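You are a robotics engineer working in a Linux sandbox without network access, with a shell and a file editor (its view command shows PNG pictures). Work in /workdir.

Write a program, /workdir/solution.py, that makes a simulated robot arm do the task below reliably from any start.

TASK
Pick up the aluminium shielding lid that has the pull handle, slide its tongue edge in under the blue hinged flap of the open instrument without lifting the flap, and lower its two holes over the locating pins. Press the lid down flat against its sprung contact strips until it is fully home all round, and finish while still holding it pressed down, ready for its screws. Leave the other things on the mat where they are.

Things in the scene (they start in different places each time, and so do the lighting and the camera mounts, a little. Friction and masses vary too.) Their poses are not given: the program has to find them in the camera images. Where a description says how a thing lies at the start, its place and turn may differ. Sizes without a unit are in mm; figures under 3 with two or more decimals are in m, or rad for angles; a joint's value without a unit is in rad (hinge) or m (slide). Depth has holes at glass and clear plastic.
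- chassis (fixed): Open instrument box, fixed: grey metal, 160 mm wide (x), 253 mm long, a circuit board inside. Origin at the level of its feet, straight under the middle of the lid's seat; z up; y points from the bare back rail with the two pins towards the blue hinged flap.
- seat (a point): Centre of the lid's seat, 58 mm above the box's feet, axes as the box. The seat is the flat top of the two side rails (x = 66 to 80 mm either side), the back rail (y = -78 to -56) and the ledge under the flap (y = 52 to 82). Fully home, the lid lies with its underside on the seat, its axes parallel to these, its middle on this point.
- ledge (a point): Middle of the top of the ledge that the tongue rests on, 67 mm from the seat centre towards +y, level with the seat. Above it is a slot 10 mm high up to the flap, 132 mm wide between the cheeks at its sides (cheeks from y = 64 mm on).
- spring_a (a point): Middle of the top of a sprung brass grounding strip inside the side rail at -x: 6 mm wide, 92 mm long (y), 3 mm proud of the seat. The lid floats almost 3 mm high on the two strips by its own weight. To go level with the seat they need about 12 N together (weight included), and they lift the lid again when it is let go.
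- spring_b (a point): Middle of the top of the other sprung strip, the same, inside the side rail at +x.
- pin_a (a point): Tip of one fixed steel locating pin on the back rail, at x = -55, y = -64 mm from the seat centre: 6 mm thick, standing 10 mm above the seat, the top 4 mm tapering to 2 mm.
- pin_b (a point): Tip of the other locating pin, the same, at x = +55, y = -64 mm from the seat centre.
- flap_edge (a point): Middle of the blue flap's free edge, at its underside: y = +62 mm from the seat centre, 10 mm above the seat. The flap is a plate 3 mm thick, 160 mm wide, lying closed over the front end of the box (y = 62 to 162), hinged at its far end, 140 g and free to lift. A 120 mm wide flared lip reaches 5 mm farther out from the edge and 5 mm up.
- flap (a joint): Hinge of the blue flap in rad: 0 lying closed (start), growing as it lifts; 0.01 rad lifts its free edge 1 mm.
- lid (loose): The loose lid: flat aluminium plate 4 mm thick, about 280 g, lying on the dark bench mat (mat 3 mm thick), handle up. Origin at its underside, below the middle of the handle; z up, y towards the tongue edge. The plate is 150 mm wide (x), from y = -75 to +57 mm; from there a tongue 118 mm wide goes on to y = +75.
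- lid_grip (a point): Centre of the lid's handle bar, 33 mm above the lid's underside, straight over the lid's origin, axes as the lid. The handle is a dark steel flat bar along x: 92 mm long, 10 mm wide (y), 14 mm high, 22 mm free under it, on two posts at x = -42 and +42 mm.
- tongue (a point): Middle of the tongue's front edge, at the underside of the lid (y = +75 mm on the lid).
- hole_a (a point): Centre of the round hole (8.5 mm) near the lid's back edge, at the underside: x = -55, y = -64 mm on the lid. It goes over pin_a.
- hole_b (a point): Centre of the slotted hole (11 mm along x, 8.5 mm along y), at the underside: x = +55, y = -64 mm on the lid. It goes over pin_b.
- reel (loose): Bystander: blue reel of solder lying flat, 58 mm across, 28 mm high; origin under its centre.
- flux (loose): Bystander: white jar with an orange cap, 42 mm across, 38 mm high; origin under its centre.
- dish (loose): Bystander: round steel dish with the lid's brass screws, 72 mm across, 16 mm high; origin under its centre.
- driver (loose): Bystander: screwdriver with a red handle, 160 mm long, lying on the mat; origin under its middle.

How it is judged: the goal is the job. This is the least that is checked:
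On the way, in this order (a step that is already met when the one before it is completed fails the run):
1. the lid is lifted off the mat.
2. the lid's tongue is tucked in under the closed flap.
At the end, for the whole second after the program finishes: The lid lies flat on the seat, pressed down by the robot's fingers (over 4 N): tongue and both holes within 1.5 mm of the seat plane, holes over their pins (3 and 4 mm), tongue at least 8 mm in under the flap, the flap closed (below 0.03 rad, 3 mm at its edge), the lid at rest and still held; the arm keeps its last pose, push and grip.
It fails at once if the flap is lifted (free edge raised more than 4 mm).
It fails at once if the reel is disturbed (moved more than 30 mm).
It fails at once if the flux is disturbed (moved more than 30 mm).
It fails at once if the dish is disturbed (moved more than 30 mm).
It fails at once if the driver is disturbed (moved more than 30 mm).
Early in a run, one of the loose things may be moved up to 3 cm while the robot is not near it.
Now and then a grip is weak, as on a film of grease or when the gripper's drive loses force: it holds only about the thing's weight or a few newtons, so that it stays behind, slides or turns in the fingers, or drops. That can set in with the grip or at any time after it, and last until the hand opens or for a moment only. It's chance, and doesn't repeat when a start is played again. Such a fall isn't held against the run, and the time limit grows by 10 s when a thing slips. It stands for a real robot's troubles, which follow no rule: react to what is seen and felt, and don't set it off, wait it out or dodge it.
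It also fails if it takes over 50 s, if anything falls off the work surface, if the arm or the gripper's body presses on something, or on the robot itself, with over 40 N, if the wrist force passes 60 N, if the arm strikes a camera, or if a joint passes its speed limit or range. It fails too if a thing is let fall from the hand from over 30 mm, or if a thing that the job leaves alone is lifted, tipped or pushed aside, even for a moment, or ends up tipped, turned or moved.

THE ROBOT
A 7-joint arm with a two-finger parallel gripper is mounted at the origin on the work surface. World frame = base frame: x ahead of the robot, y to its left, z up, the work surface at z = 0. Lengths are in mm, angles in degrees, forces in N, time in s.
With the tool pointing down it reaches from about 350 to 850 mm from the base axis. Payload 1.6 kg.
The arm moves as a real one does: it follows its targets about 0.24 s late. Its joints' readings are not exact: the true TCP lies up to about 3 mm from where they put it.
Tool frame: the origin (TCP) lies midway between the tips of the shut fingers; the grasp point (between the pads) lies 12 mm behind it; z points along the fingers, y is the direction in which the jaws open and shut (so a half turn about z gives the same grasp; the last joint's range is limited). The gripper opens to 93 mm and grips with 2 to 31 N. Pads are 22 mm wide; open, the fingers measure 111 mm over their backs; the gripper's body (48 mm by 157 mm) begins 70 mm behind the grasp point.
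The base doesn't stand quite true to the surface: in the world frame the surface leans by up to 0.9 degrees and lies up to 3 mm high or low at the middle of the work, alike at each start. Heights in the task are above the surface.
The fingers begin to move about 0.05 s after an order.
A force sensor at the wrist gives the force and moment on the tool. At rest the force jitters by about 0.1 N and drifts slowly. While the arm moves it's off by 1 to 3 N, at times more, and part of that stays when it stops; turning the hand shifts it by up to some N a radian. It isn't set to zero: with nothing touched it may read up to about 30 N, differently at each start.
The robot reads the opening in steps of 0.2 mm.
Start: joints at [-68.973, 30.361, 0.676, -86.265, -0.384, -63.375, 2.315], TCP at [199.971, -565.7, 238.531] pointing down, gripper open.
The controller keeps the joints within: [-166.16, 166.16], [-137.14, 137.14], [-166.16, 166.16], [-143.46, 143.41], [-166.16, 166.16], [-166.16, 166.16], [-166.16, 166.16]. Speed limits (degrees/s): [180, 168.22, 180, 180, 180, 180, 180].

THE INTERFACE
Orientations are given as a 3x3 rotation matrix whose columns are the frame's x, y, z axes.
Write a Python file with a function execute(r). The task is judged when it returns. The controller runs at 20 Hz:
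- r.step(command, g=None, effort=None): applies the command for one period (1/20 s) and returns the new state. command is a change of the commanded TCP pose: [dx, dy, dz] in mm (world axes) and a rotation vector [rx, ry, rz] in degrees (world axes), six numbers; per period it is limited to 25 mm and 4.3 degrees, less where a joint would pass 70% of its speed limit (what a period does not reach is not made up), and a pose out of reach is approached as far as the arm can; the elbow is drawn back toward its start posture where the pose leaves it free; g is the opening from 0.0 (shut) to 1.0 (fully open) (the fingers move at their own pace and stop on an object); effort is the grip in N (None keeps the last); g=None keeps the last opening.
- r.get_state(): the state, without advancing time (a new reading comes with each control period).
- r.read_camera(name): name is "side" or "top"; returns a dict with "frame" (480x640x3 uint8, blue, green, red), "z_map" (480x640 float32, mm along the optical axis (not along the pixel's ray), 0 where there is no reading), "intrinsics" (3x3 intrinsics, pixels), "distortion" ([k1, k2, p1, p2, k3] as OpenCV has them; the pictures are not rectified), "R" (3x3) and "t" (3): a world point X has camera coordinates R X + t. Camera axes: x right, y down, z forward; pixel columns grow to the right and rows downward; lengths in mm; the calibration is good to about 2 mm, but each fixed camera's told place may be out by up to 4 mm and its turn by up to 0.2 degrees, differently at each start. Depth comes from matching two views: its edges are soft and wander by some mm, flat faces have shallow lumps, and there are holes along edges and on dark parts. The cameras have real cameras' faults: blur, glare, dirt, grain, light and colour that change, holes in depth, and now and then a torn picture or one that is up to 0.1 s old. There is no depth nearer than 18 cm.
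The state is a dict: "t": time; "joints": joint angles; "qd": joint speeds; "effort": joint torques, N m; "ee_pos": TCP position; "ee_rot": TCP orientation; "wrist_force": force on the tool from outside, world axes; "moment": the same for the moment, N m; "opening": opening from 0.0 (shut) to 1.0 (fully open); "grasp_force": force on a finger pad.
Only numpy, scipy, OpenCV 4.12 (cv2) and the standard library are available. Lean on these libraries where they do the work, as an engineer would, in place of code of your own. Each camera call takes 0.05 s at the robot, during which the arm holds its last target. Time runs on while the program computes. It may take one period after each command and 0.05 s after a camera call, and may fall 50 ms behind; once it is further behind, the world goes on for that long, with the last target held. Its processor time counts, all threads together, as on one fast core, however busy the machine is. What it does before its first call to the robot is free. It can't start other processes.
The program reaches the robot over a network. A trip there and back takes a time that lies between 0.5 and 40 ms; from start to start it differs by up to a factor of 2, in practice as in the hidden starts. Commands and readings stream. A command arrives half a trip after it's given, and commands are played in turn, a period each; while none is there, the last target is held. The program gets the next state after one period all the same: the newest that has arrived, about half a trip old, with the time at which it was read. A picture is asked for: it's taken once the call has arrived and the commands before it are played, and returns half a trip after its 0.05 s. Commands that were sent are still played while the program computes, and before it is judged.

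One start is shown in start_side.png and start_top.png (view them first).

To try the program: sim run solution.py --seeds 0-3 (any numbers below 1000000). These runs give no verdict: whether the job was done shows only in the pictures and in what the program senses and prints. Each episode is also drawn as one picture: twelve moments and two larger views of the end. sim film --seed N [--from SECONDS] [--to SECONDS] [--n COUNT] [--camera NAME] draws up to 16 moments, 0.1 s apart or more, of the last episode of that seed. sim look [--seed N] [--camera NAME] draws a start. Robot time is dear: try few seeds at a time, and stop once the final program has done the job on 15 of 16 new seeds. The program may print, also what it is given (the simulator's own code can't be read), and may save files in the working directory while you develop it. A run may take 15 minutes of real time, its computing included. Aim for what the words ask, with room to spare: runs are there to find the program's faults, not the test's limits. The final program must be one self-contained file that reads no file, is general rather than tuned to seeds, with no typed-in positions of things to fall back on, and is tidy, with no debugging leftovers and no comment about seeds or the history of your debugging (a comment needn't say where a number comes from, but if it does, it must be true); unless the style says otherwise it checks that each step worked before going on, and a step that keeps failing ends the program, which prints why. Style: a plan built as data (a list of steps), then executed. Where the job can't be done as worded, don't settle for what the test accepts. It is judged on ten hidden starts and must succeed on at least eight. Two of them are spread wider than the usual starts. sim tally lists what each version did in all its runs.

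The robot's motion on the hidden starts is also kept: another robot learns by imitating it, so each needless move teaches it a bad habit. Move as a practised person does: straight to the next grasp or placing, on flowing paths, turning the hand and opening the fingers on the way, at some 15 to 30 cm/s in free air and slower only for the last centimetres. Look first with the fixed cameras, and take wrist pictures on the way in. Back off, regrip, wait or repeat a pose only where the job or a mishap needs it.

View /workdir/start_side.png

View /workdir/start_top.png

```bash
cd /workdir; ls -la; sim --help; nproc; python3 -V
```

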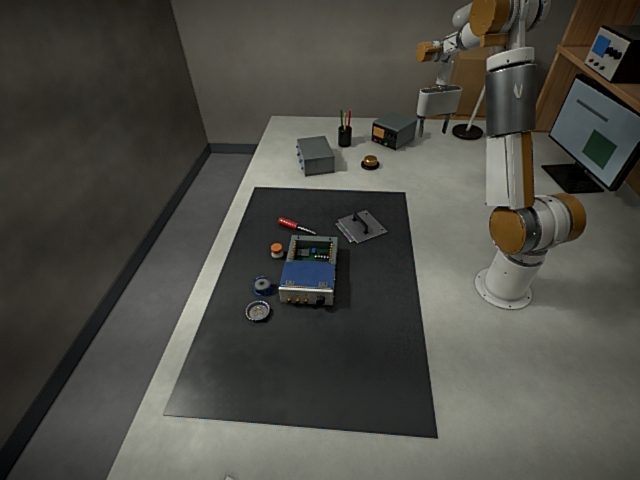

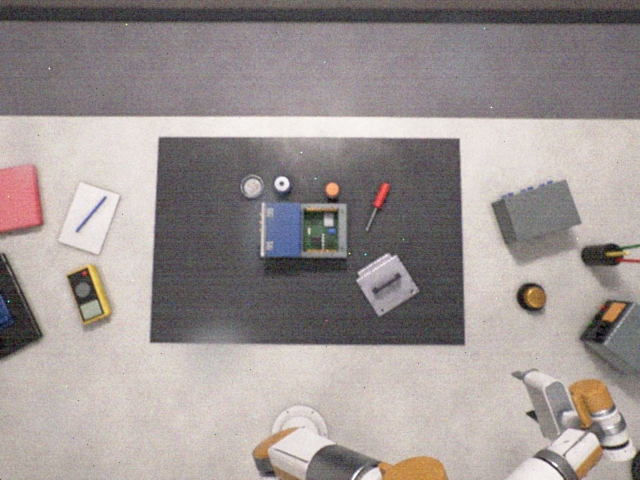

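```text
total 900
drwxr-xr-x  3 agent agent   4096 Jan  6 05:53 .
drwxr-xr-x 23 root  root    4096 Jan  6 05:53 ..
drwxr-xr-x  2 agent agent   4096 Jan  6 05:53 pics
-rw-r--r--  1 agent agent 372044 Jan  1  1970 start_side.png
-rw-r--r--  1 agent agent 534256 Jan  1  1970 start_top.png
usage: sim [-h] {run,look,film,tally} ...

positional arguments:
  {run,look,film,tally}

options:
  -h, --help            show this help message and exit
4
Python 3.13.15
```

```bash
cd /workdir; sim run --help; sim look --help; sim film --help; sim tally --help; ls pics; python3 -c "import matplotlib; print(matplotlib.__version__)"; pip list 2>/dev/null
```

```text
usage: sim run [-h] [--seeds SEEDS] [--film] program

positional arguments:
  program

options:
  -h, --help     show this help message and exit
  --seeds SEEDS
  --film
usage: sim look [-h] [--seed SEED] [--camera CAMERA]

options:
  -h, --help       show this help message and exit
  --seed SEED
  --camera CAMERA
usage: sim film [-h] [--seed SEED] [--from START] [--to STOP] [--n N]
                [--camera CAMERA]

options:
  -h, --help       show this help message and exit
  --seed SEED
  --from START
  --to STOP
  --n N
  --camera CAMERA
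usage: sim tally [-h] [program]

positional arguments:
  program

options:
  -h, --help  show this help message and exit
Traceback (most recent call last):
  File "<string>", line 1, in <module>
    import matplotlib; print(matplotlib.__version__)
    ^^^^^^^^^^^^^^^^^
ModuleNotFoundError: No module named 'matplotlib'
```

```bash
cd /workdir; mkdir -p data; cat > grab.py <<'E'
import numpy as np, pickle, time, os
def execute(r):
    s=r.get_state(); print(s)
    d={'state':s,'top':[],'side':[]}
    for i in range(6):
        for c in('top','side'):
            d[c].append(r.read_camera(c))
    print(r.get_state()['t'])
    n=len(os.listdir('data'))
    pickle.dump(d,open('data/g%d_%d.pkl'%(n,os.getpid()),'wb'))
    print(n)
    for c in('top','side'):
        print({k:v for k,v in d[c][0].items() if k not in('frame','z_map')})
E
time sim run grab.py --seeds 0-7; ls data pics
```

```text
seed 0: ran (2.09 s)
  peaks (forces smoothed over 0.04 s; joint_speed as a share of its limit): {'wrist_N': 0.02, 'joint_speed': 0.0}
  printed:
    {'t': 0.0, 'joints': array([-68.97291668,  30.36197834,   0.6801311 , -86.26747569,
            -0.3771761 , -63.37629097,   2.31489423]), 'qd': array([-0.09813653, -0.02952221, -0.04985995,  0.02563182,  0.03490534,
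            0.12274926,  0.01411733]), 'effort': array([ 8.15431652e-02, -3.14453327e+01, -1.23856564e+00,  9.53852034e+00,
           -4.17007721e-01, -4.38386611e-03,  1.33711627e-02]), 'ee_pos': array([ 200.02189892, -565.6486474 ,  238.49511952]), 'ee_rot': array([[ 3.33281870e-01, -9.42827231e-01,  8.45241131e-05],
           [-9.42827233e-01, -3.33281862e-01,  9.89517039e-05],
           [-6.51240072e-05, -1.12670445e-04, -9.99999992e-01]]), 'wrist_force': array([ 2.98287815,  5.72447368, -9.58794335]), 'moment': array([ 0.18749193, -0.01175532,  0.04961836]), 'grasp_force': 0.0, 'opening': 1.000504183651577}
    0.7833
    1
    {'intrinsics': array([[391.81,   0.  , 319.48],
           [  0.  , 391.29, 238.18],
           [  0.  ,   0.  ,   1.  ]]), 'distortion': array([-0.05131,  0.06301, -0.00028,  0.00131, -0.0217 ]), 'R': array([[-0.00591985, -0.99995343,  0.00762149],
           [-0.99447013,  0.00508788, -0.10489654],
           [ 0.10485287, -0.00820031, -0.99445394]]), 't': array([ -52.8557977 ,  601.46126218, 1148.05046653])}
    {'intrinsics': array([[350.31333333,   0.        , 325.24666667],
           [  0.        , 350.31333333, 249.57333333],
           [  0.        ,   0.        ,   1.        ]]), 'distortion': array([0., 0., 0., 0., 0.]), 'R': array([[-0.98913117, -0.14631146,  0.01457725],
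           [-0.11319361,  0.69444253, -0.71058904],
           [ 0.09384426, -0.70451582, -0.70345627]]), 't': array([ 583.46307458,  155.85934535, 1097.37035793])}
seed 1: ran (2.08 s)
  peaks (forces smoothed over 0.04 s; joint_speed as a share of its limit): {'wrist_N': 0.02, 'joint_speed': 0.0}
  printed:
    {'t': 0.0, 'joints': array([-68.97282883,  30.36205885,   0.68000859, -86.26756313,
            -0.37715128, -63.37605861,   2.3147206 ]), 'qd': array([-0.08611942,  0.00099696,  0.10692662,  0.09672447,  0.04522091,
            0.06037106,  0.03766105]), 'effort': array([ 8.34908527e-02, -3.14308401e+01, -1.23159850e+00,  9.55577221e+00,
           -4.04097857e-01,  1.18232458e-03,  1.31442468e-02]), 'ee_pos': array([ 200.02190315, -565.64893917,  238.49384132]), 'ee_rot': array([[ 3.33284259e-01, -9.42826387e-01,  8.43134929e-05],
           [-9.42826389e-01, -3.33284250e-01,  9.76720490e-05],
           [-6.39874258e-05, -1.12045542e-04, -9.99999992e-01]]), 'wrist_force': array([ 0.85008795, -5.46345241, -2.47254664]), 'moment': array([ 0.01605741, -0.00976475,  0.01238737]), 'grasp_force': 0.0, 'opening': 1.000504183651577}
    0.775
    3
    {'intrinsics': array([[391.81,   0.  , 319.48],
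           [  0.  , 391.29, 238.18],
           [  0.  ,   0.  ,   1.  ]]), 'distortion': array([-0.05131,  0.06301, -0.00028,  0.00131, -0.0217 ]), 'R': array([[-0.02014143, -0.99979016,  0.00373619],
           [-0.99326989,  0.01958348, -0.11415525],
           [ 0.11405813, -0.0060103 , -0.9934559 ]]), 't': array([ -31.82374423,  600.17664296, 1166.77579741])}
    {'intrinsics': array([[350.31333333,   0.        , 325.24666667],
           [  0.        , 350.31333333, 249.57333333],
           [  0.        ,   0.        ,   1.        ]]), 'distortion': array([0., 0., 0., 0., 0.]), 'R': array([[-0.99348879, -0.112915  , -0.01517335],
           [-0.06944442,  0.70575355, -0.70504567],
           [ 0.09031888, -0.69940126, -0.70899956]]), 't': array([ 587.93822174,  120.60446922, 1120.37372147])}
seed 2: ran (2.06 s)
  peaks (forces smoothed over 0.04 s; joint_speed as a share of its limit): {'wrist_N': 0.02, 'joint_speed': 0.0}
  printed:
    {'t': 0.0, 'joints': array([-68.97271059,  30.36206186,   0.68006509, -86.26748388,
            -0.37724686, -63.37598813,   2.31477914]), 'qd': array([ 0.03526986,  0.03378522,  0.06744706, -0.03427896,  0.03507623,
            0.01843974,  0.01225835]), 'effort': array([ 8.12817124e-02, -3.14441427e+01, -1.25325890e+00,  9.53836226e+00,
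           -4.13037306e-01, -3.40027098e-03, -2.30492327e-03]), 'ee_pos': array([ 200.02356586, -565.64956029,  238.49430182]), 'ee_rot': array([[ 3.33286740e-01, -9.42825510e-01,  8.43408313e-05],
           [-9.42825511e-01, -3.33286732e-01,  9.49185832e-05],
           [-6.13819815e-05, -1.11153793e-04, -9.99999992e-01]]), 'wrist_force': array([-0.22309914, -2.07686346, -8.22974908]), 'moment': array([ 0.04714036, -0.12015154,  0.02786865]), 'grasp_force': 0.0, 'opening': 1.000504183651577}
    0.75
    2
    {'intrinsics': array([[391.81,   0.  , 319.48],
           [  0.  , 391.29, 238.18],
           [  0.  ,   0.  ,   1.  ]]), 'distortion': array([-0.05131,  0.06301, -0.00028,  0.00131, -0.0217 ]), 'R': array([[ 0.01487471, -0.99936738,  0.03230458],
           [-0.99395924, -0.01829226, -0.10821468],
           [ 0.10873715, -0.03049977, -0.99360253]]), 't': array([ -65.39890712,  602.08507838, 1170.97249156])}
    {'intrinsics': array([[350.31333333,   0.        , 325.24666667],
           [  0.        , 350.31333333, 249.57333333],
           [  0.        ,   0.        ,   1.        ]]), 'distortion': array([0., 0., 0., 0., 0.]), 'R': array([[-0.98818733, -0.15320703,  0.00366035],
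           [-0.11110377,  0.69976091, -0.7056845 ],
           [ 0.10555445, -0.69775517, -0.70851675]]), 't': array([ 595.54783912,  158.87011126, 1128.77106638])}
seed 3: ran (2.07 s)
  peaks (forces smoothed over 0.04 s; joint_speed as a share of its limit): {'wrist_N': 0.02, 'joint_speed': 0.0}
  printed:
    {'t': 0.0, 'joints': array([-68.97279579,  30.36204605,   0.67997735, -86.26749386,
            -0.37703305, -63.3761049 ,   2.31480684]), 'qd': array([-0.00762623,  0.05000414,  0.00198151, -0.01514519, -0.00473768,
           -0.05200903,  0.00154162]), 'effort': array([ 9.59955238e-02, -3.14379538e+01, -1.24569245e+00,  9.52512681e+00,
           -4.13414089e-01,  5.01162333e-03,  1.61689236e-02]), 'ee_pos': array([ 200.0225593 , -565.64895726,  238.49433825]), 'ee_rot': array([[ 3.33282061e-01, -9.42827164e-01,  8.59949393e-05],
           [-9.42827165e-01, -3.33282053e-01,  9.76754883e-05],
           [-6.34305337e-05, -1.13631853e-04, -9.99999992e-01]]), 'wrist_force': array([ 2.70385151e+00, -1.44957235e-03,  2.70909499e-01]), 'moment': array([-0.00430361, -0.03777033,  0.01766821]), 'grasp_force': 0.0, 'opening': 1.000504183651577}
    0.7583
    0
    {'intrinsics': array([[391.81,   0.  , 319.48],
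           [  0.  , 391.29, 238.18],
           [  0.  ,   0.  ,   1.  ]]), 'distortion': array([-0.05131,  0.06301, -0.00028,  0.00131, -0.0217 ]), 'R': array([[ 0.02329012, -0.99972098, -0.00394016],
           [-0.9965753 , -0.02290368, -0.07945503],
           [ 0.07934262,  0.00577718, -0.99683066]]), 't': array([ -41.9839911,  580.7811289, 1189.9623429])}
    {'intrinsics': array([[350.31333333,   0.        , 325.24666667],
           [  0.        , 350.31333333, 249.57333333],
           [  0.        ,   0.        ,   1.        ]]), 'distortion': array([0., 0., 0., 0., 0.]), 'R': array([[-0.98994607, -0.14121716,  0.00803092],
           [-0.10235786,  0.67603987, -0.72972116],
           [ 0.09761993, -0.72320662, -0.68369769]]), 't': array([ 568.66148541,  163.87751919, 1109.86976266])}
seed 4: ran (2.15 s, 0.06 s of it while the program computed)
  peaks (forces smoothed over 0.04 s; joint_speed as a share of its limit): {'wrist_N': 0.02, 'joint_speed': 0.0}
  printed:
    {'t': 0.0, 'joints': array([-68.97280813,  30.36206255,   0.68004028, -86.26742342,
            -0.37713296, -63.37611089,   2.31461621]), 'qd': array([-0.03971805, -0.03198097, -0.01952847,  0.04501307,  0.02678032,
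           -0.01846889,  0.00132855]), 'effort': array([ 8.64826494e-02, -3.14558717e+01, -1.25098853e+00,  9.54102004e+00,
           -4.20006972e-01,  1.56790000e-02, -5.81576447e-03]), 'ee_pos': array([ 200.02279604, -565.64958266,  238.49460193]), 'ee_rot': array([[ 3.33286618e-01, -9.42825553e-01,  8.53763103e-05],
           [-9.42825554e-01, -3.33286610e-01,  9.65191749e-05],
           [-6.25459634e-05, -1.12663516e-04, -9.99999992e-01]]), 'wrist_force': array([-6.73996306, -0.57228824, -2.03381079]), 'moment': array([-0.02287873,  0.17951848,  0.05956828]), 'grasp_force': 0.0, 'opening': 1.000504183651577}
    0.7833
    4
    {'intrinsics': array([[391.81,   0.  , 319.48],
           [  0.  , 391.29, 238.18],
           [  0.  ,   0.  ,   1.  ]]), 'distortion': array([-0.05131,  0.06301, -0.00028,  0.00131, -0.0217 ]), 'R': array([[ 0.01331193, -0.9998731 , -0.00875076],
           [-0.99303796, -0.01219555, -0.11716177],
           [ 0.11704018,  0.01024948, -0.99307429]]), 't': array([ -44.72313079,  603.59254723, 1169.88102192])}
    {'intrinsics': array([[350.31333333,   0.        , 325.24666667],
           [  0.        , 350.31333333, 249.57333333],
           [  0.        ,   0.        ,   1.        ]]), 'distortion': array([0., 0., 0., 0., 0.]), 'R': array([[-0.99594052, -0.0898898 ,  0.0047239 ],
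           [-0.06767189,  0.71310562, -0.69778284],
           [ 0.05935491, -0.69526988, -0.71629379]]), 't': array([ 567.08051443,  137.7394138 , 1130.11343785])}
seed 5: ran (2.29 s, 0.25 s of it while the program computed)
  peaks (forces smoothed over 0.04 s; joint_speed as a share of its limit): {'wrist_N': 0.02, 'joint_speed': 0.0}
  printed:
    {'t': 0.0, 'joints': array([-68.97278917,  30.3619694 ,   0.68001744, -86.26762783,
            -0.37711627, -63.37622127,   2.3145896 ]), 'qd': array([-0.05626536, -0.06833346,  0.04318877,  0.02435076,  0.03148561,
           -0.10565344, -0.04631751]), 'effort': array([ 9.25274949e-02, -3.14593917e+01, -1.23770580e+00,  9.51845593e+00,
           -4.22622204e-01, -6.99949563e-03,  1.92853916e-02]), 'ee_pos': array([ 200.02203589, -565.64748015,  238.49435738]), 'ee_rot': array([[ 3.33286941e-01, -9.42825439e-01,  8.39843209e-05],
           [-9.42825440e-01, -3.33286932e-01,  1.00131638e-04],
           [-6.64157788e-05, -1.12555122e-04, -9.99999991e-01]]), 'wrist_force': array([ 1.30636126, -6.73182109, -1.31757347]), 'moment': array([-0.45761689, -0.04721612, -0.1993684 ]), 'grasp_force': 0.0, 'opening': 1.000504183651577}
    0.9417
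    5
    {'intrinsics': array([[391.81,   0.  , 319.48],
           [  0.  , 391.29, 238.18],
           [  0.  ,   0.  ,   1.  ]]), 'distortion': array([-0.05131,  0.06301, -0.00028,  0.00131, -0.0217 ]), 'R': array([[-0.01482467, -0.99963253,  0.02269447],
           [-0.99491059,  0.0124847 , -0.09998527],
           [ 0.0996652 , -0.02406121, -0.99473007]]), 't': array([ -44.77911959,  591.11935338, 1165.07192558])}
    {'intrinsics': array([[350.31333333,   0.        , 325.24666667],
           [  0.        , 350.31333333, 249.57333333],
           [  0.        ,   0.        ,   1.        ]]), 'distortion': array([0., 0., 0., 0., 0.]), 'R': array([[-0.99237232, -0.12184819, -0.01871366],
           [-0.07176481,  0.69443599, -0.71596681],
           [ 0.1002347 , -0.70916266, -0.69788346]]), 't': array([ 581.31905843,  144.22689548, 1115.53148197])}
seed 6: ran (2.2 s, 0.11 s of it while the program computed)
  peaks (forces smoothed over 0.04 s; joint_speed as a share of its limit): {'wrist_N': 0.02, 'joint_speed': 0.0}
  printed:
    {'t': 0.0, 'joints': array([-68.97292457,  30.36195497,   0.68001427, -86.26753155,
            -0.37727605, -63.3760033 ,   2.31474159]), 'qd': array([-0.01054042, -0.03841426, -0.00802529,  0.05109161,  0.01198834,
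           -0.02348964,  0.00911099]), 'effort': array([ 9.87731151e-02, -3.14315911e+01, -1.23794714e+00,  9.54112018e+00,
           -4.29026134e-01,  4.02846523e-03,  3.02576533e-03]), 'ee_pos': array([ 200.0207116 , -565.65009492,  238.49519849]), 'ee_rot': array([[ 3.33283335e-01, -9.42826713e-01,  8.37644644e-05],
           [-9.42826715e-01, -3.33283327e-01,  9.38662417e-05],
           [-6.05823007e-05, -1.10259429e-04, -9.99999992e-01]]), 'wrist_force': array([-2.98460852,  7.62057967,  0.84759651]), 'moment': array([ 0.2373085 ,  0.11760896, -0.2210026 ]), 'grasp_force': 0.0, 'opening': 1.000504183651577}
    0.8917
    6
    {'intrinsics': array([[391.81,   0.  , 319.48],
           [  0.  , 391.29, 238.18],
           [  0.  ,   0.  ,   1.  ]]), 'distortion': array([-0.05131,  0.06301, -0.00028,  0.00131, -0.0217 ]), 'R': array([[ 0.01192776, -0.99990313,  0.007174  ],
           [-0.99606276, -0.01251163, -0.0877635 ],
           [ 0.08784476, -0.00609893, -0.99611551]]), 't': array([ -65.30599748,  603.86828731, 1171.2549154 ])}
    {'intrinsics': array([[350.31333333,   0.        , 325.24666667],
           [  0.        , 350.31333333, 249.57333333],
           [  0.        ,   0.        ,   1.        ]]), 'distortion': array([0., 0., 0., 0., 0.]), 'R': array([[-0.99169538, -0.12730615,  0.01825967],
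           [-0.10167764,  0.68914836, -0.71745118],
           [ 0.07875232, -0.71334962, -0.69636944]]), 't': array([ 567.8394942 ,  169.51723631, 1112.39825316])}
seed 7: ran (2.07 s)
  peaks (forces smoothed over 0.04 s; joint_speed as a share of its limit): {'wrist_N': 0.02, 'joint_speed': 0.0}
  printed:
    {'t': 0.0, 'joints': array([-68.97289238,  30.36206555,   0.67999555, -86.26766156,
            -0.37713225, -63.37619282,   2.31473698]), 'qd': array([-0.01223788,  0.01172568,  0.0856377 , -0.02146529,  0.02554513,
            0.03014279, -0.02944542]), 'effort': array([ 1.11280633e-01, -3.14541920e+01, -1.26205065e+00,  9.55453160e+00,
           -4.21072553e-01, -1.99649355e-02,  1.44363413e-02]), 'ee_pos': array([ 200.02067716, -565.64773549,  238.49317824]), 'ee_rot': array([[ 3.33282628e-01, -9.42826964e-01,  8.29380161e-05],
           [-9.42826965e-01, -3.33282619e-01,  1.01622283e-04],
           [-6.81704293e-05, -1.12065139e-04, -9.99999991e-01]]), 'wrist_force': array([ 1.60211492, -5.35153296,  0.59155771]), 'moment': array([-0.13147656, -0.04069546, -0.04263656]), 'grasp_force': 0.0, 'opening': 1.000504183651577}
    0.7583
    7
    {'intrinsics': array([[391.81,   0.  , 319.48],
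           [  0.  , 391.29, 238.18],
           [  0.  ,   0.  ,   1.  ]]), 'distortion': array([-0.05131,  0.06301, -0.00028,  0.00131, -0.0217 ]), 'R': array([[ 0.02883361, -0.99955231, -0.00798762],
           [-0.9929023 , -0.02771754, -0.11565798],
           [ 0.1153848 ,  0.01126577, -0.99325698]]), 't': array([ -48.57756519,  595.30111727, 1150.61252161])}
    {'intrinsics': array([[350.31333333,   0.        , 325.24666667],
           [  0.        , 350.31333333, 249.57333333],
           [  0.        ,   0.        ,   1.        ]]), 'distortion': array([0., 0., 0., 0., 0.]), 'R': array([[-0.99300938, -0.11643067, -0.01939785],
           [-0.07114506,  0.72152373, -0.68872483],
           [ 0.09418471, -0.68253016, -0.72476329]]), 't': array([ 574.58969944,  111.52927232, 1111.3787345 ])}
8 run
data:
g0_890.pkl
g1_880.pkl
g2_884.pkl
g3_882.pkl
g4_3260.pkl
g5_3361.pkl
g6_3792.pkl
g7_4322.pkl

pics:

real	1m24.854s
user	0m0.036s
sys	0m0.008s
```

```bash
cd /workdir; cd data; mv g1_880.pkl s0.pkl; mv g3_882.pkl s1.pkl; mv g2_884.pkl s2.pkl; mv g0_890.pkl s3.pkl; for i in 4 5 6 7; do mv g${i}_*.pkl s$i.pkl; done; cd ..
cat > view.py <<'E'
import numpy as np,cv2,pickle
def proj(c,P):
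    rv,_=cv2.Rodrigues(c['R']); return cv2.projectPoints(P.reshape(-1,3).astype(float),rv,c['t'],c['intrinsics'],c['distortion'])[0].reshape(P.shape[:-1]+(2,))
def cloud(c,z):
    u,v=np.meshgrid(np.arange(640.),np.arange(480.))
    n=cv2.undistortPoints(np.stack([u,v],-1).reshape(-1,1,2),c['intrinsics'],c['distortion']).reshape(480,640,2)
    X=np.concatenate([n*z[...,None],z[...,None]],-1)
    return (X-c['t'])@c['R']
if __name__=='__main__':
  for cam,box in(('top',(200,460,140,340)),('side',(200,460,170,370))):
    ims=[];ds=[]
    for s in range(8):
        d=pickle.load(open(f'data/s{s}.pkl','rb'))
        f=np.mean([c['frame'] for c in d[cam]],0).astype(np.uint8)
        Z=np.array([c['z_map'] for c in d[cam]]); z=Z.sum(0)/np.maximum((Z>0).sum(0),1)
        h=cloud(d[cam][0],z)[...,2]
        hh=cv2.applyColorMap(np.clip((h+10)*3,0,255).astype(np.uint8),cv2.COLORMAP_TURBO); hh[z==0]=0
        a,b,c_,e=box
        ims.append(cv2.resize(f[c_:e,a:b],None,fx=2,fy=2,interpolation=cv2.INTER_CUBIC)); ds.append(cv2.resize(hh[c_:e,a:b],None,fx=2,fy=2,interpolation=cv2.INTER_NEAREST))
    cv2.imwrite(f'v_{cam}.png',np.vstack([np.hstack(ims[:4]),np.hstack(ds[:4]),np.hstack(ims[4:]),np.hstack(ds[4:])]))
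E
python3 view.py
```

View /workdir/v_top.png

View /workdir/v_side.png

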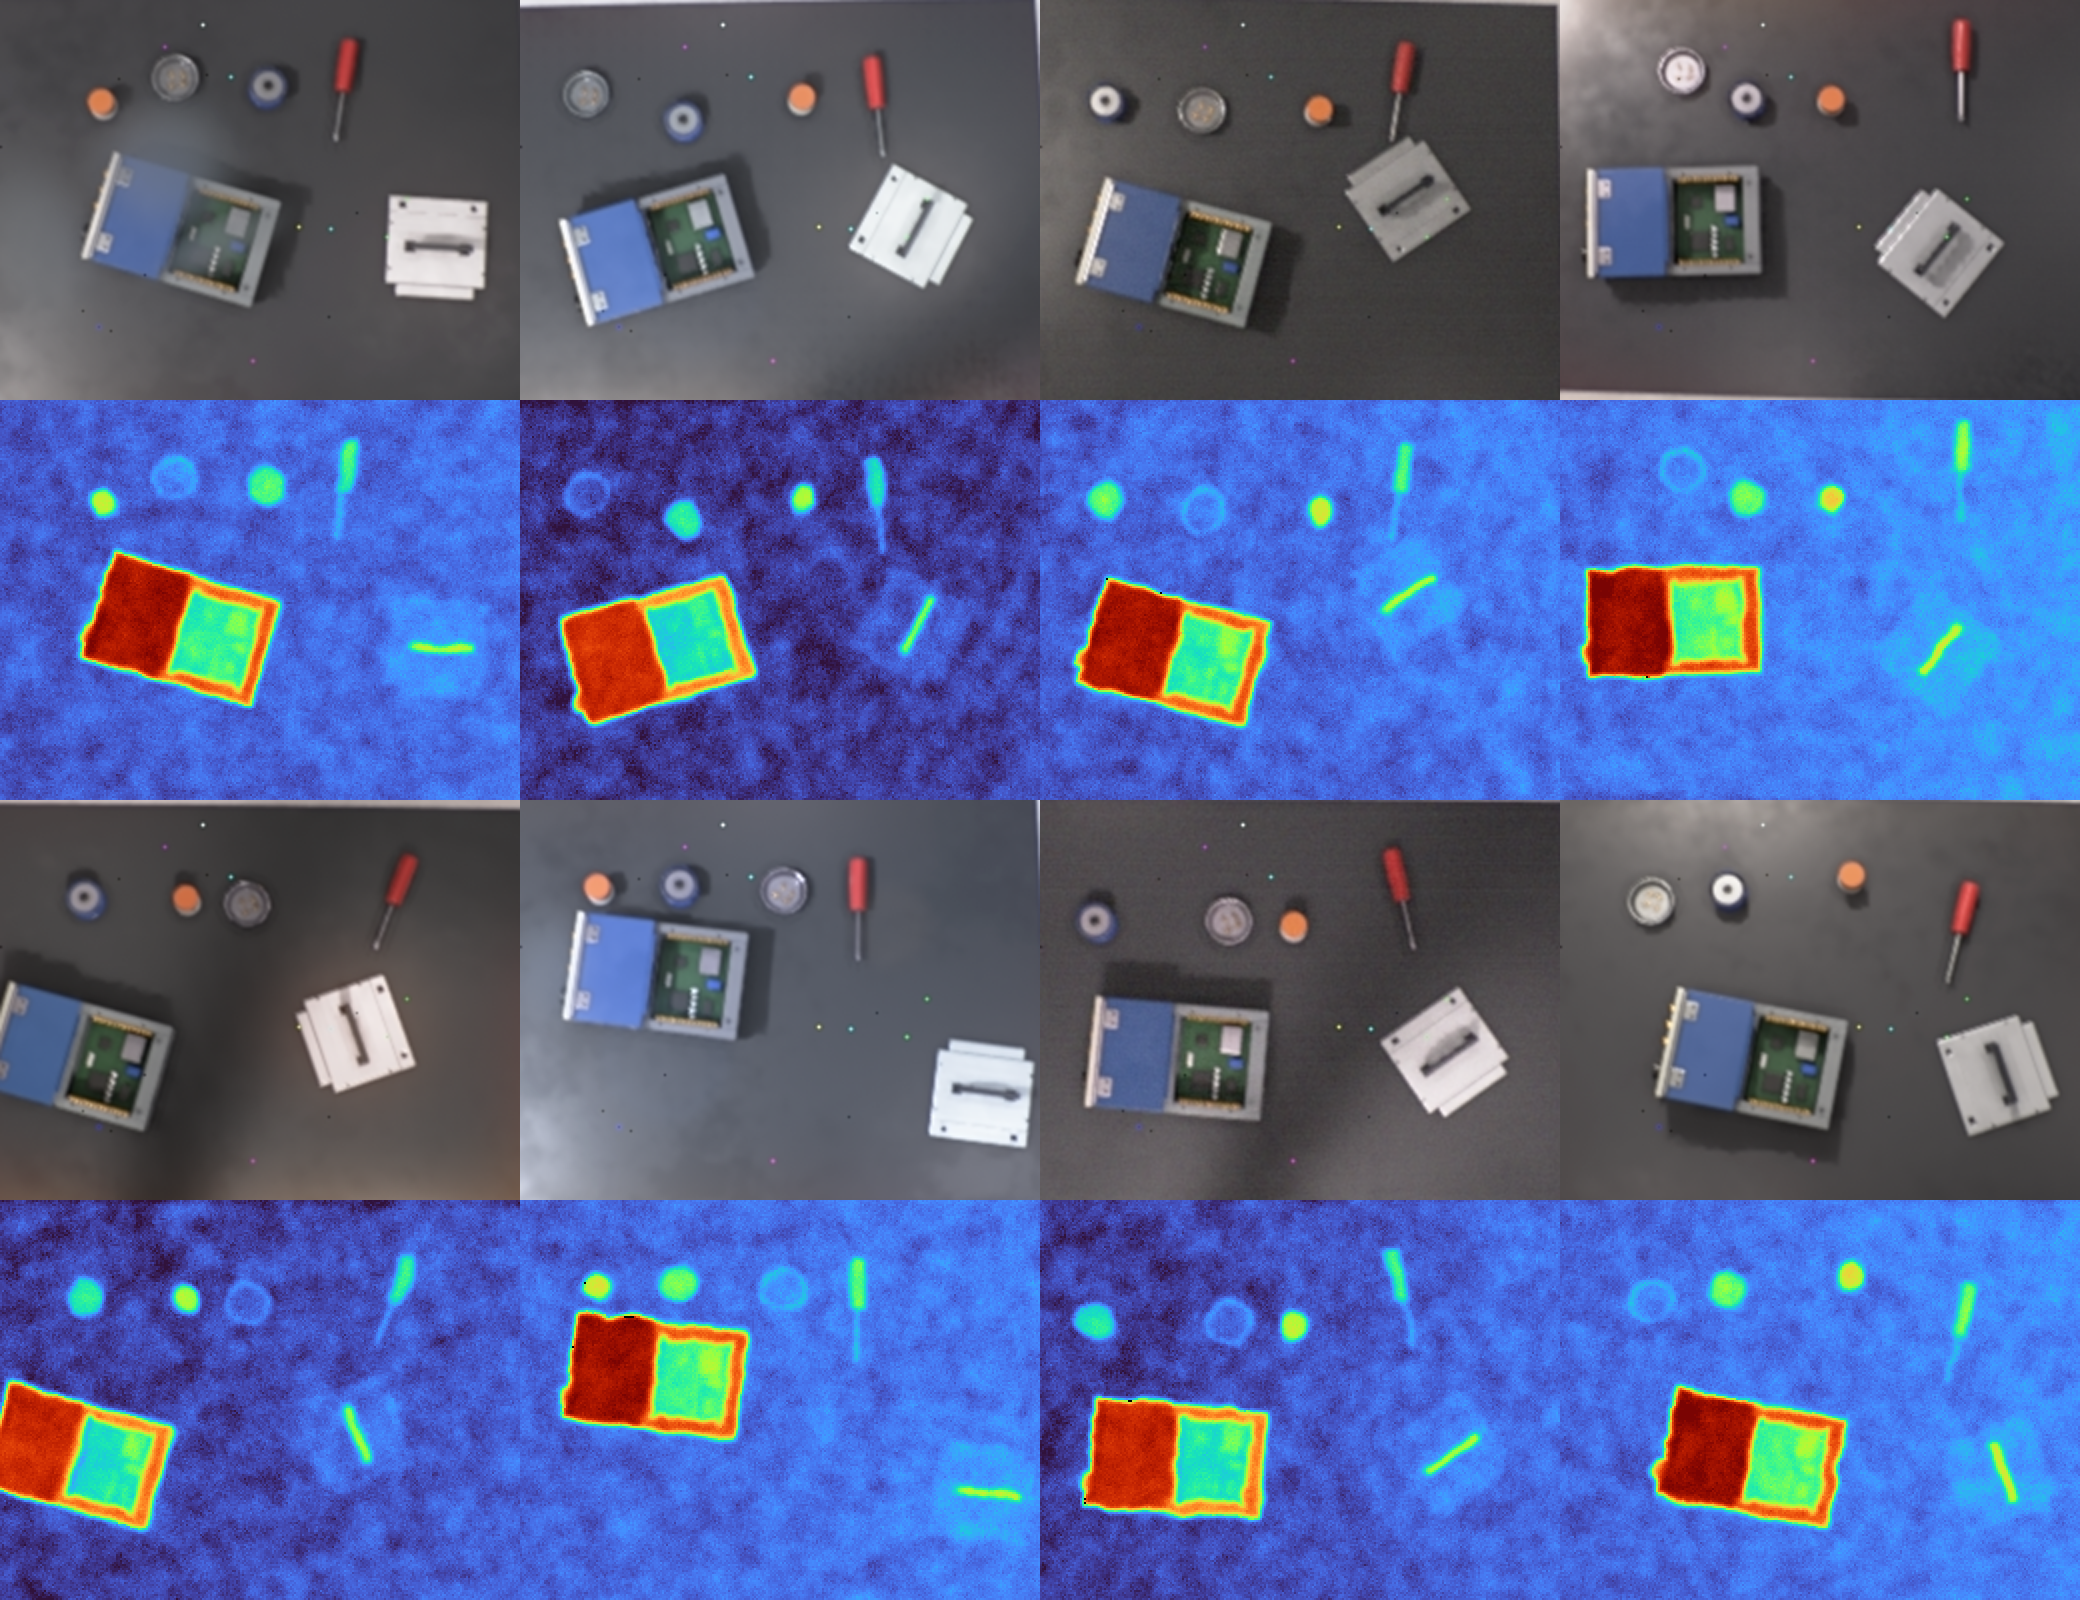

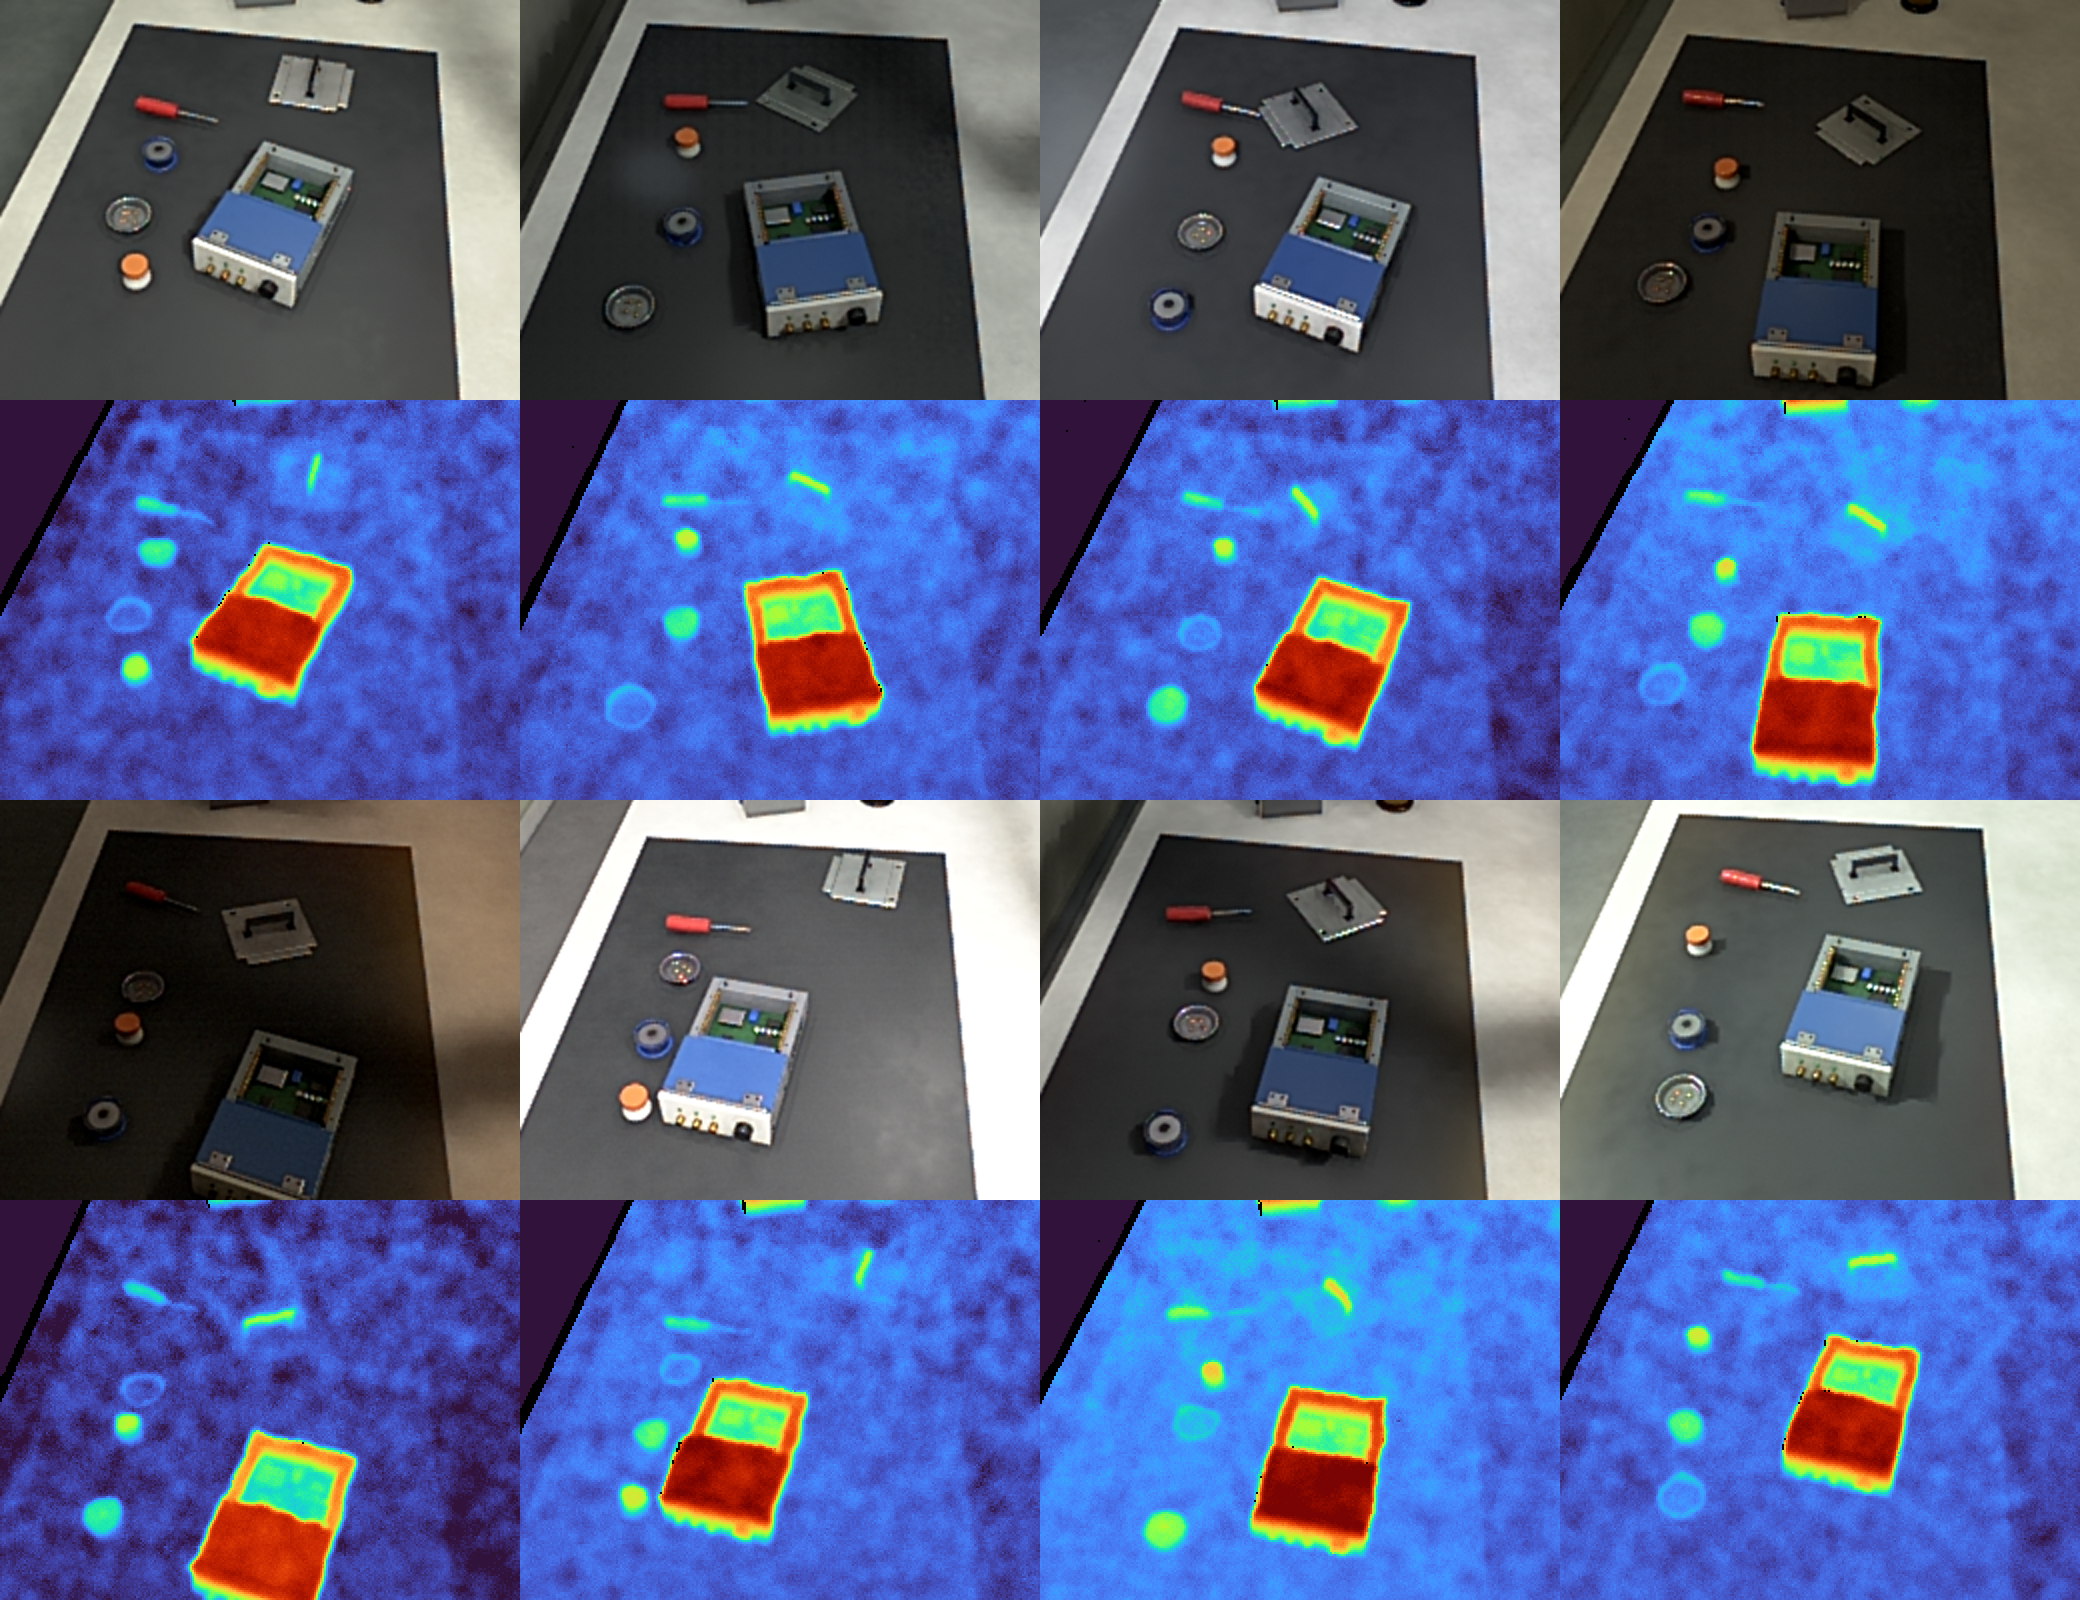

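```bash
cd /workdir; cat > v2.py <<'E'
from view import *
np.set_printoptions(precision=2,suppress=True)
for s in range(8):
    d=pickle.load(open(f'data/s{s}.pkl','rb'))
    for cam in('top','side'):
        c=d[cam][0]; P=cloud(c,c['z_map']).reshape(-1,3)
        m=(P[:,0]>300)&(P[:,0]<800)&(abs(P[:,1])<400)&(abs(P[:,2])<15)
        Q=P[m]; A=np.c_[Q[:,0]-550,Q[:,1],np.ones(len(Q))]; w=np.ones(len(Q),bool)
        for i in range(5):
            k=np.linalg.lstsq(A[w],Q[w,2],rcond=None)[0]; e=Q[:,2]-A@k; w=abs(e)<2.5*e[w].std()
        F=np.array([x['frame'] for x in d[cam]],float)
        print(s,cam,np.degrees(k[:2]),k[2].round(2),e[w].std().round(2),-c['R'].T@c['t'],'noise',F[:,200:300,250:400].std(0).mean().round(1),F.mean((1,2,3)))
d=pickle.load(open('data/s2.pkl','rb'));e=pickle.load(open('data/s7.pkl','rb'))
o=[]
for x in (d,e):
  o.append(np.hstack([cv2.resize(x['top'][0]['frame'][200:320,210:450],None,fx=4,fy=4,interpolation=cv2.INTER_CUBIC),cv2.resize(x['side'][0]['frame'][190:350,260:420],None,fx=3,fy=3,interpolation=cv2.INTER_CUBIC)]))
cv2.imwrite('v.png',np.vstack(o))
E
python3 v2.py
```

View /workdir/v.png

```text
0 top [ 0.02 -0.31] -0.34 3.12 [ 477.45  -46.5  1205.18] noise 0.3 [135.29 135.29 135.29 135.29 135.29 135.29]
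0 side [-0.15 -0.22] -1.89 2.47 [491.78 750.25 874.2 ] noise 0.8 [119.81 119.81 119.82 119.82 119.82 119.82]
1 top [ 0.05 -0.1 ] -5.11 3.2 [ 462.42  -36.56 1227.77] noise 0.3 [163.63 163.66 163.63 163.66 163.66 163.63]
1 side [-0.16 -0.43] 0.99 2.61 [491.29 764.86 888.3 ] noise 1.2 [96.41 96.22 96.11 96.12 96.27 96.13]
2 top [ 0.27 -0.36] 0.51 3.21 [ 472.09  -18.63 1230.75] noise 3.1 [139.41 139.38 139.44 139.33 139.23 138.91]
2 side [ 0.22 -0.29] -0.41 2.62 [487.02 767.68 909.69] noise 0.8 [115.78 115.83 115.81 115.79 115.78 115.78]
3 top [ 0.   -0.43] 3.68 3.19 [ 485.36  -35.54 1232.17] noise 0.9 [137.59 137.64 137.84 137.48 137.71 137.86]
3 side [ 0.09 -0.62] 1.92 2.59 [471.37 772.18 873.83] noise 1.3 [51.68 51.65 51.67 51.66 51.66 51.67]
4 top [-0.06 -0.36] -3.23 3.27 [ 463.06  -49.35 1232.11] noise 3.3 [132.45 130.82 129.3  128.36 128.06 128.72]
4 side [-0.07 -0.2 ] -4.25 2.68 [507.02 738.49 902.93] noise 3.5 [43.22 43.13 42.96 42.99 42.88 43.03]
5 top [ 0.04 -0.32] 1.46 3.2 [ 471.33  -24.11 1219.05] noise 0.3 [172.4  172.4  172.41 172.41 172.41 172.41]
5 side [ 0.16 -0.23] 0.79 2.54 [475.42 761.77 892.65] noise 2.2 [166.91 166.91 166.93 166.86 166.86 166.93]
6 top [ 0.01 -0.55] -2.68 3.12 [ 499.38  -50.6  1220.17] noise 4.4 [148.7  147.46 148.46 149.06 149.53 150.18]
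6 side [ 0.15 -0.38] 5.46 2.47 [492.76 749.   885.89] noise 2.7 [ 99.06  97.79  98.78 100.19 101.93 103.27]
7 top [ 0.18 -0.4 ] 2.17 3.12 [ 459.71  -45.02 1211.32] noise 0.4 [146.08 146.16 146.24 146.06 146.14 146.23]
7 side [ 0.03 -0.35] 0.84 2.65 [473.83 744.98 893.45] noise 1.4 [136.89 136.74 137.1  136.97 136.78 136.62]
```

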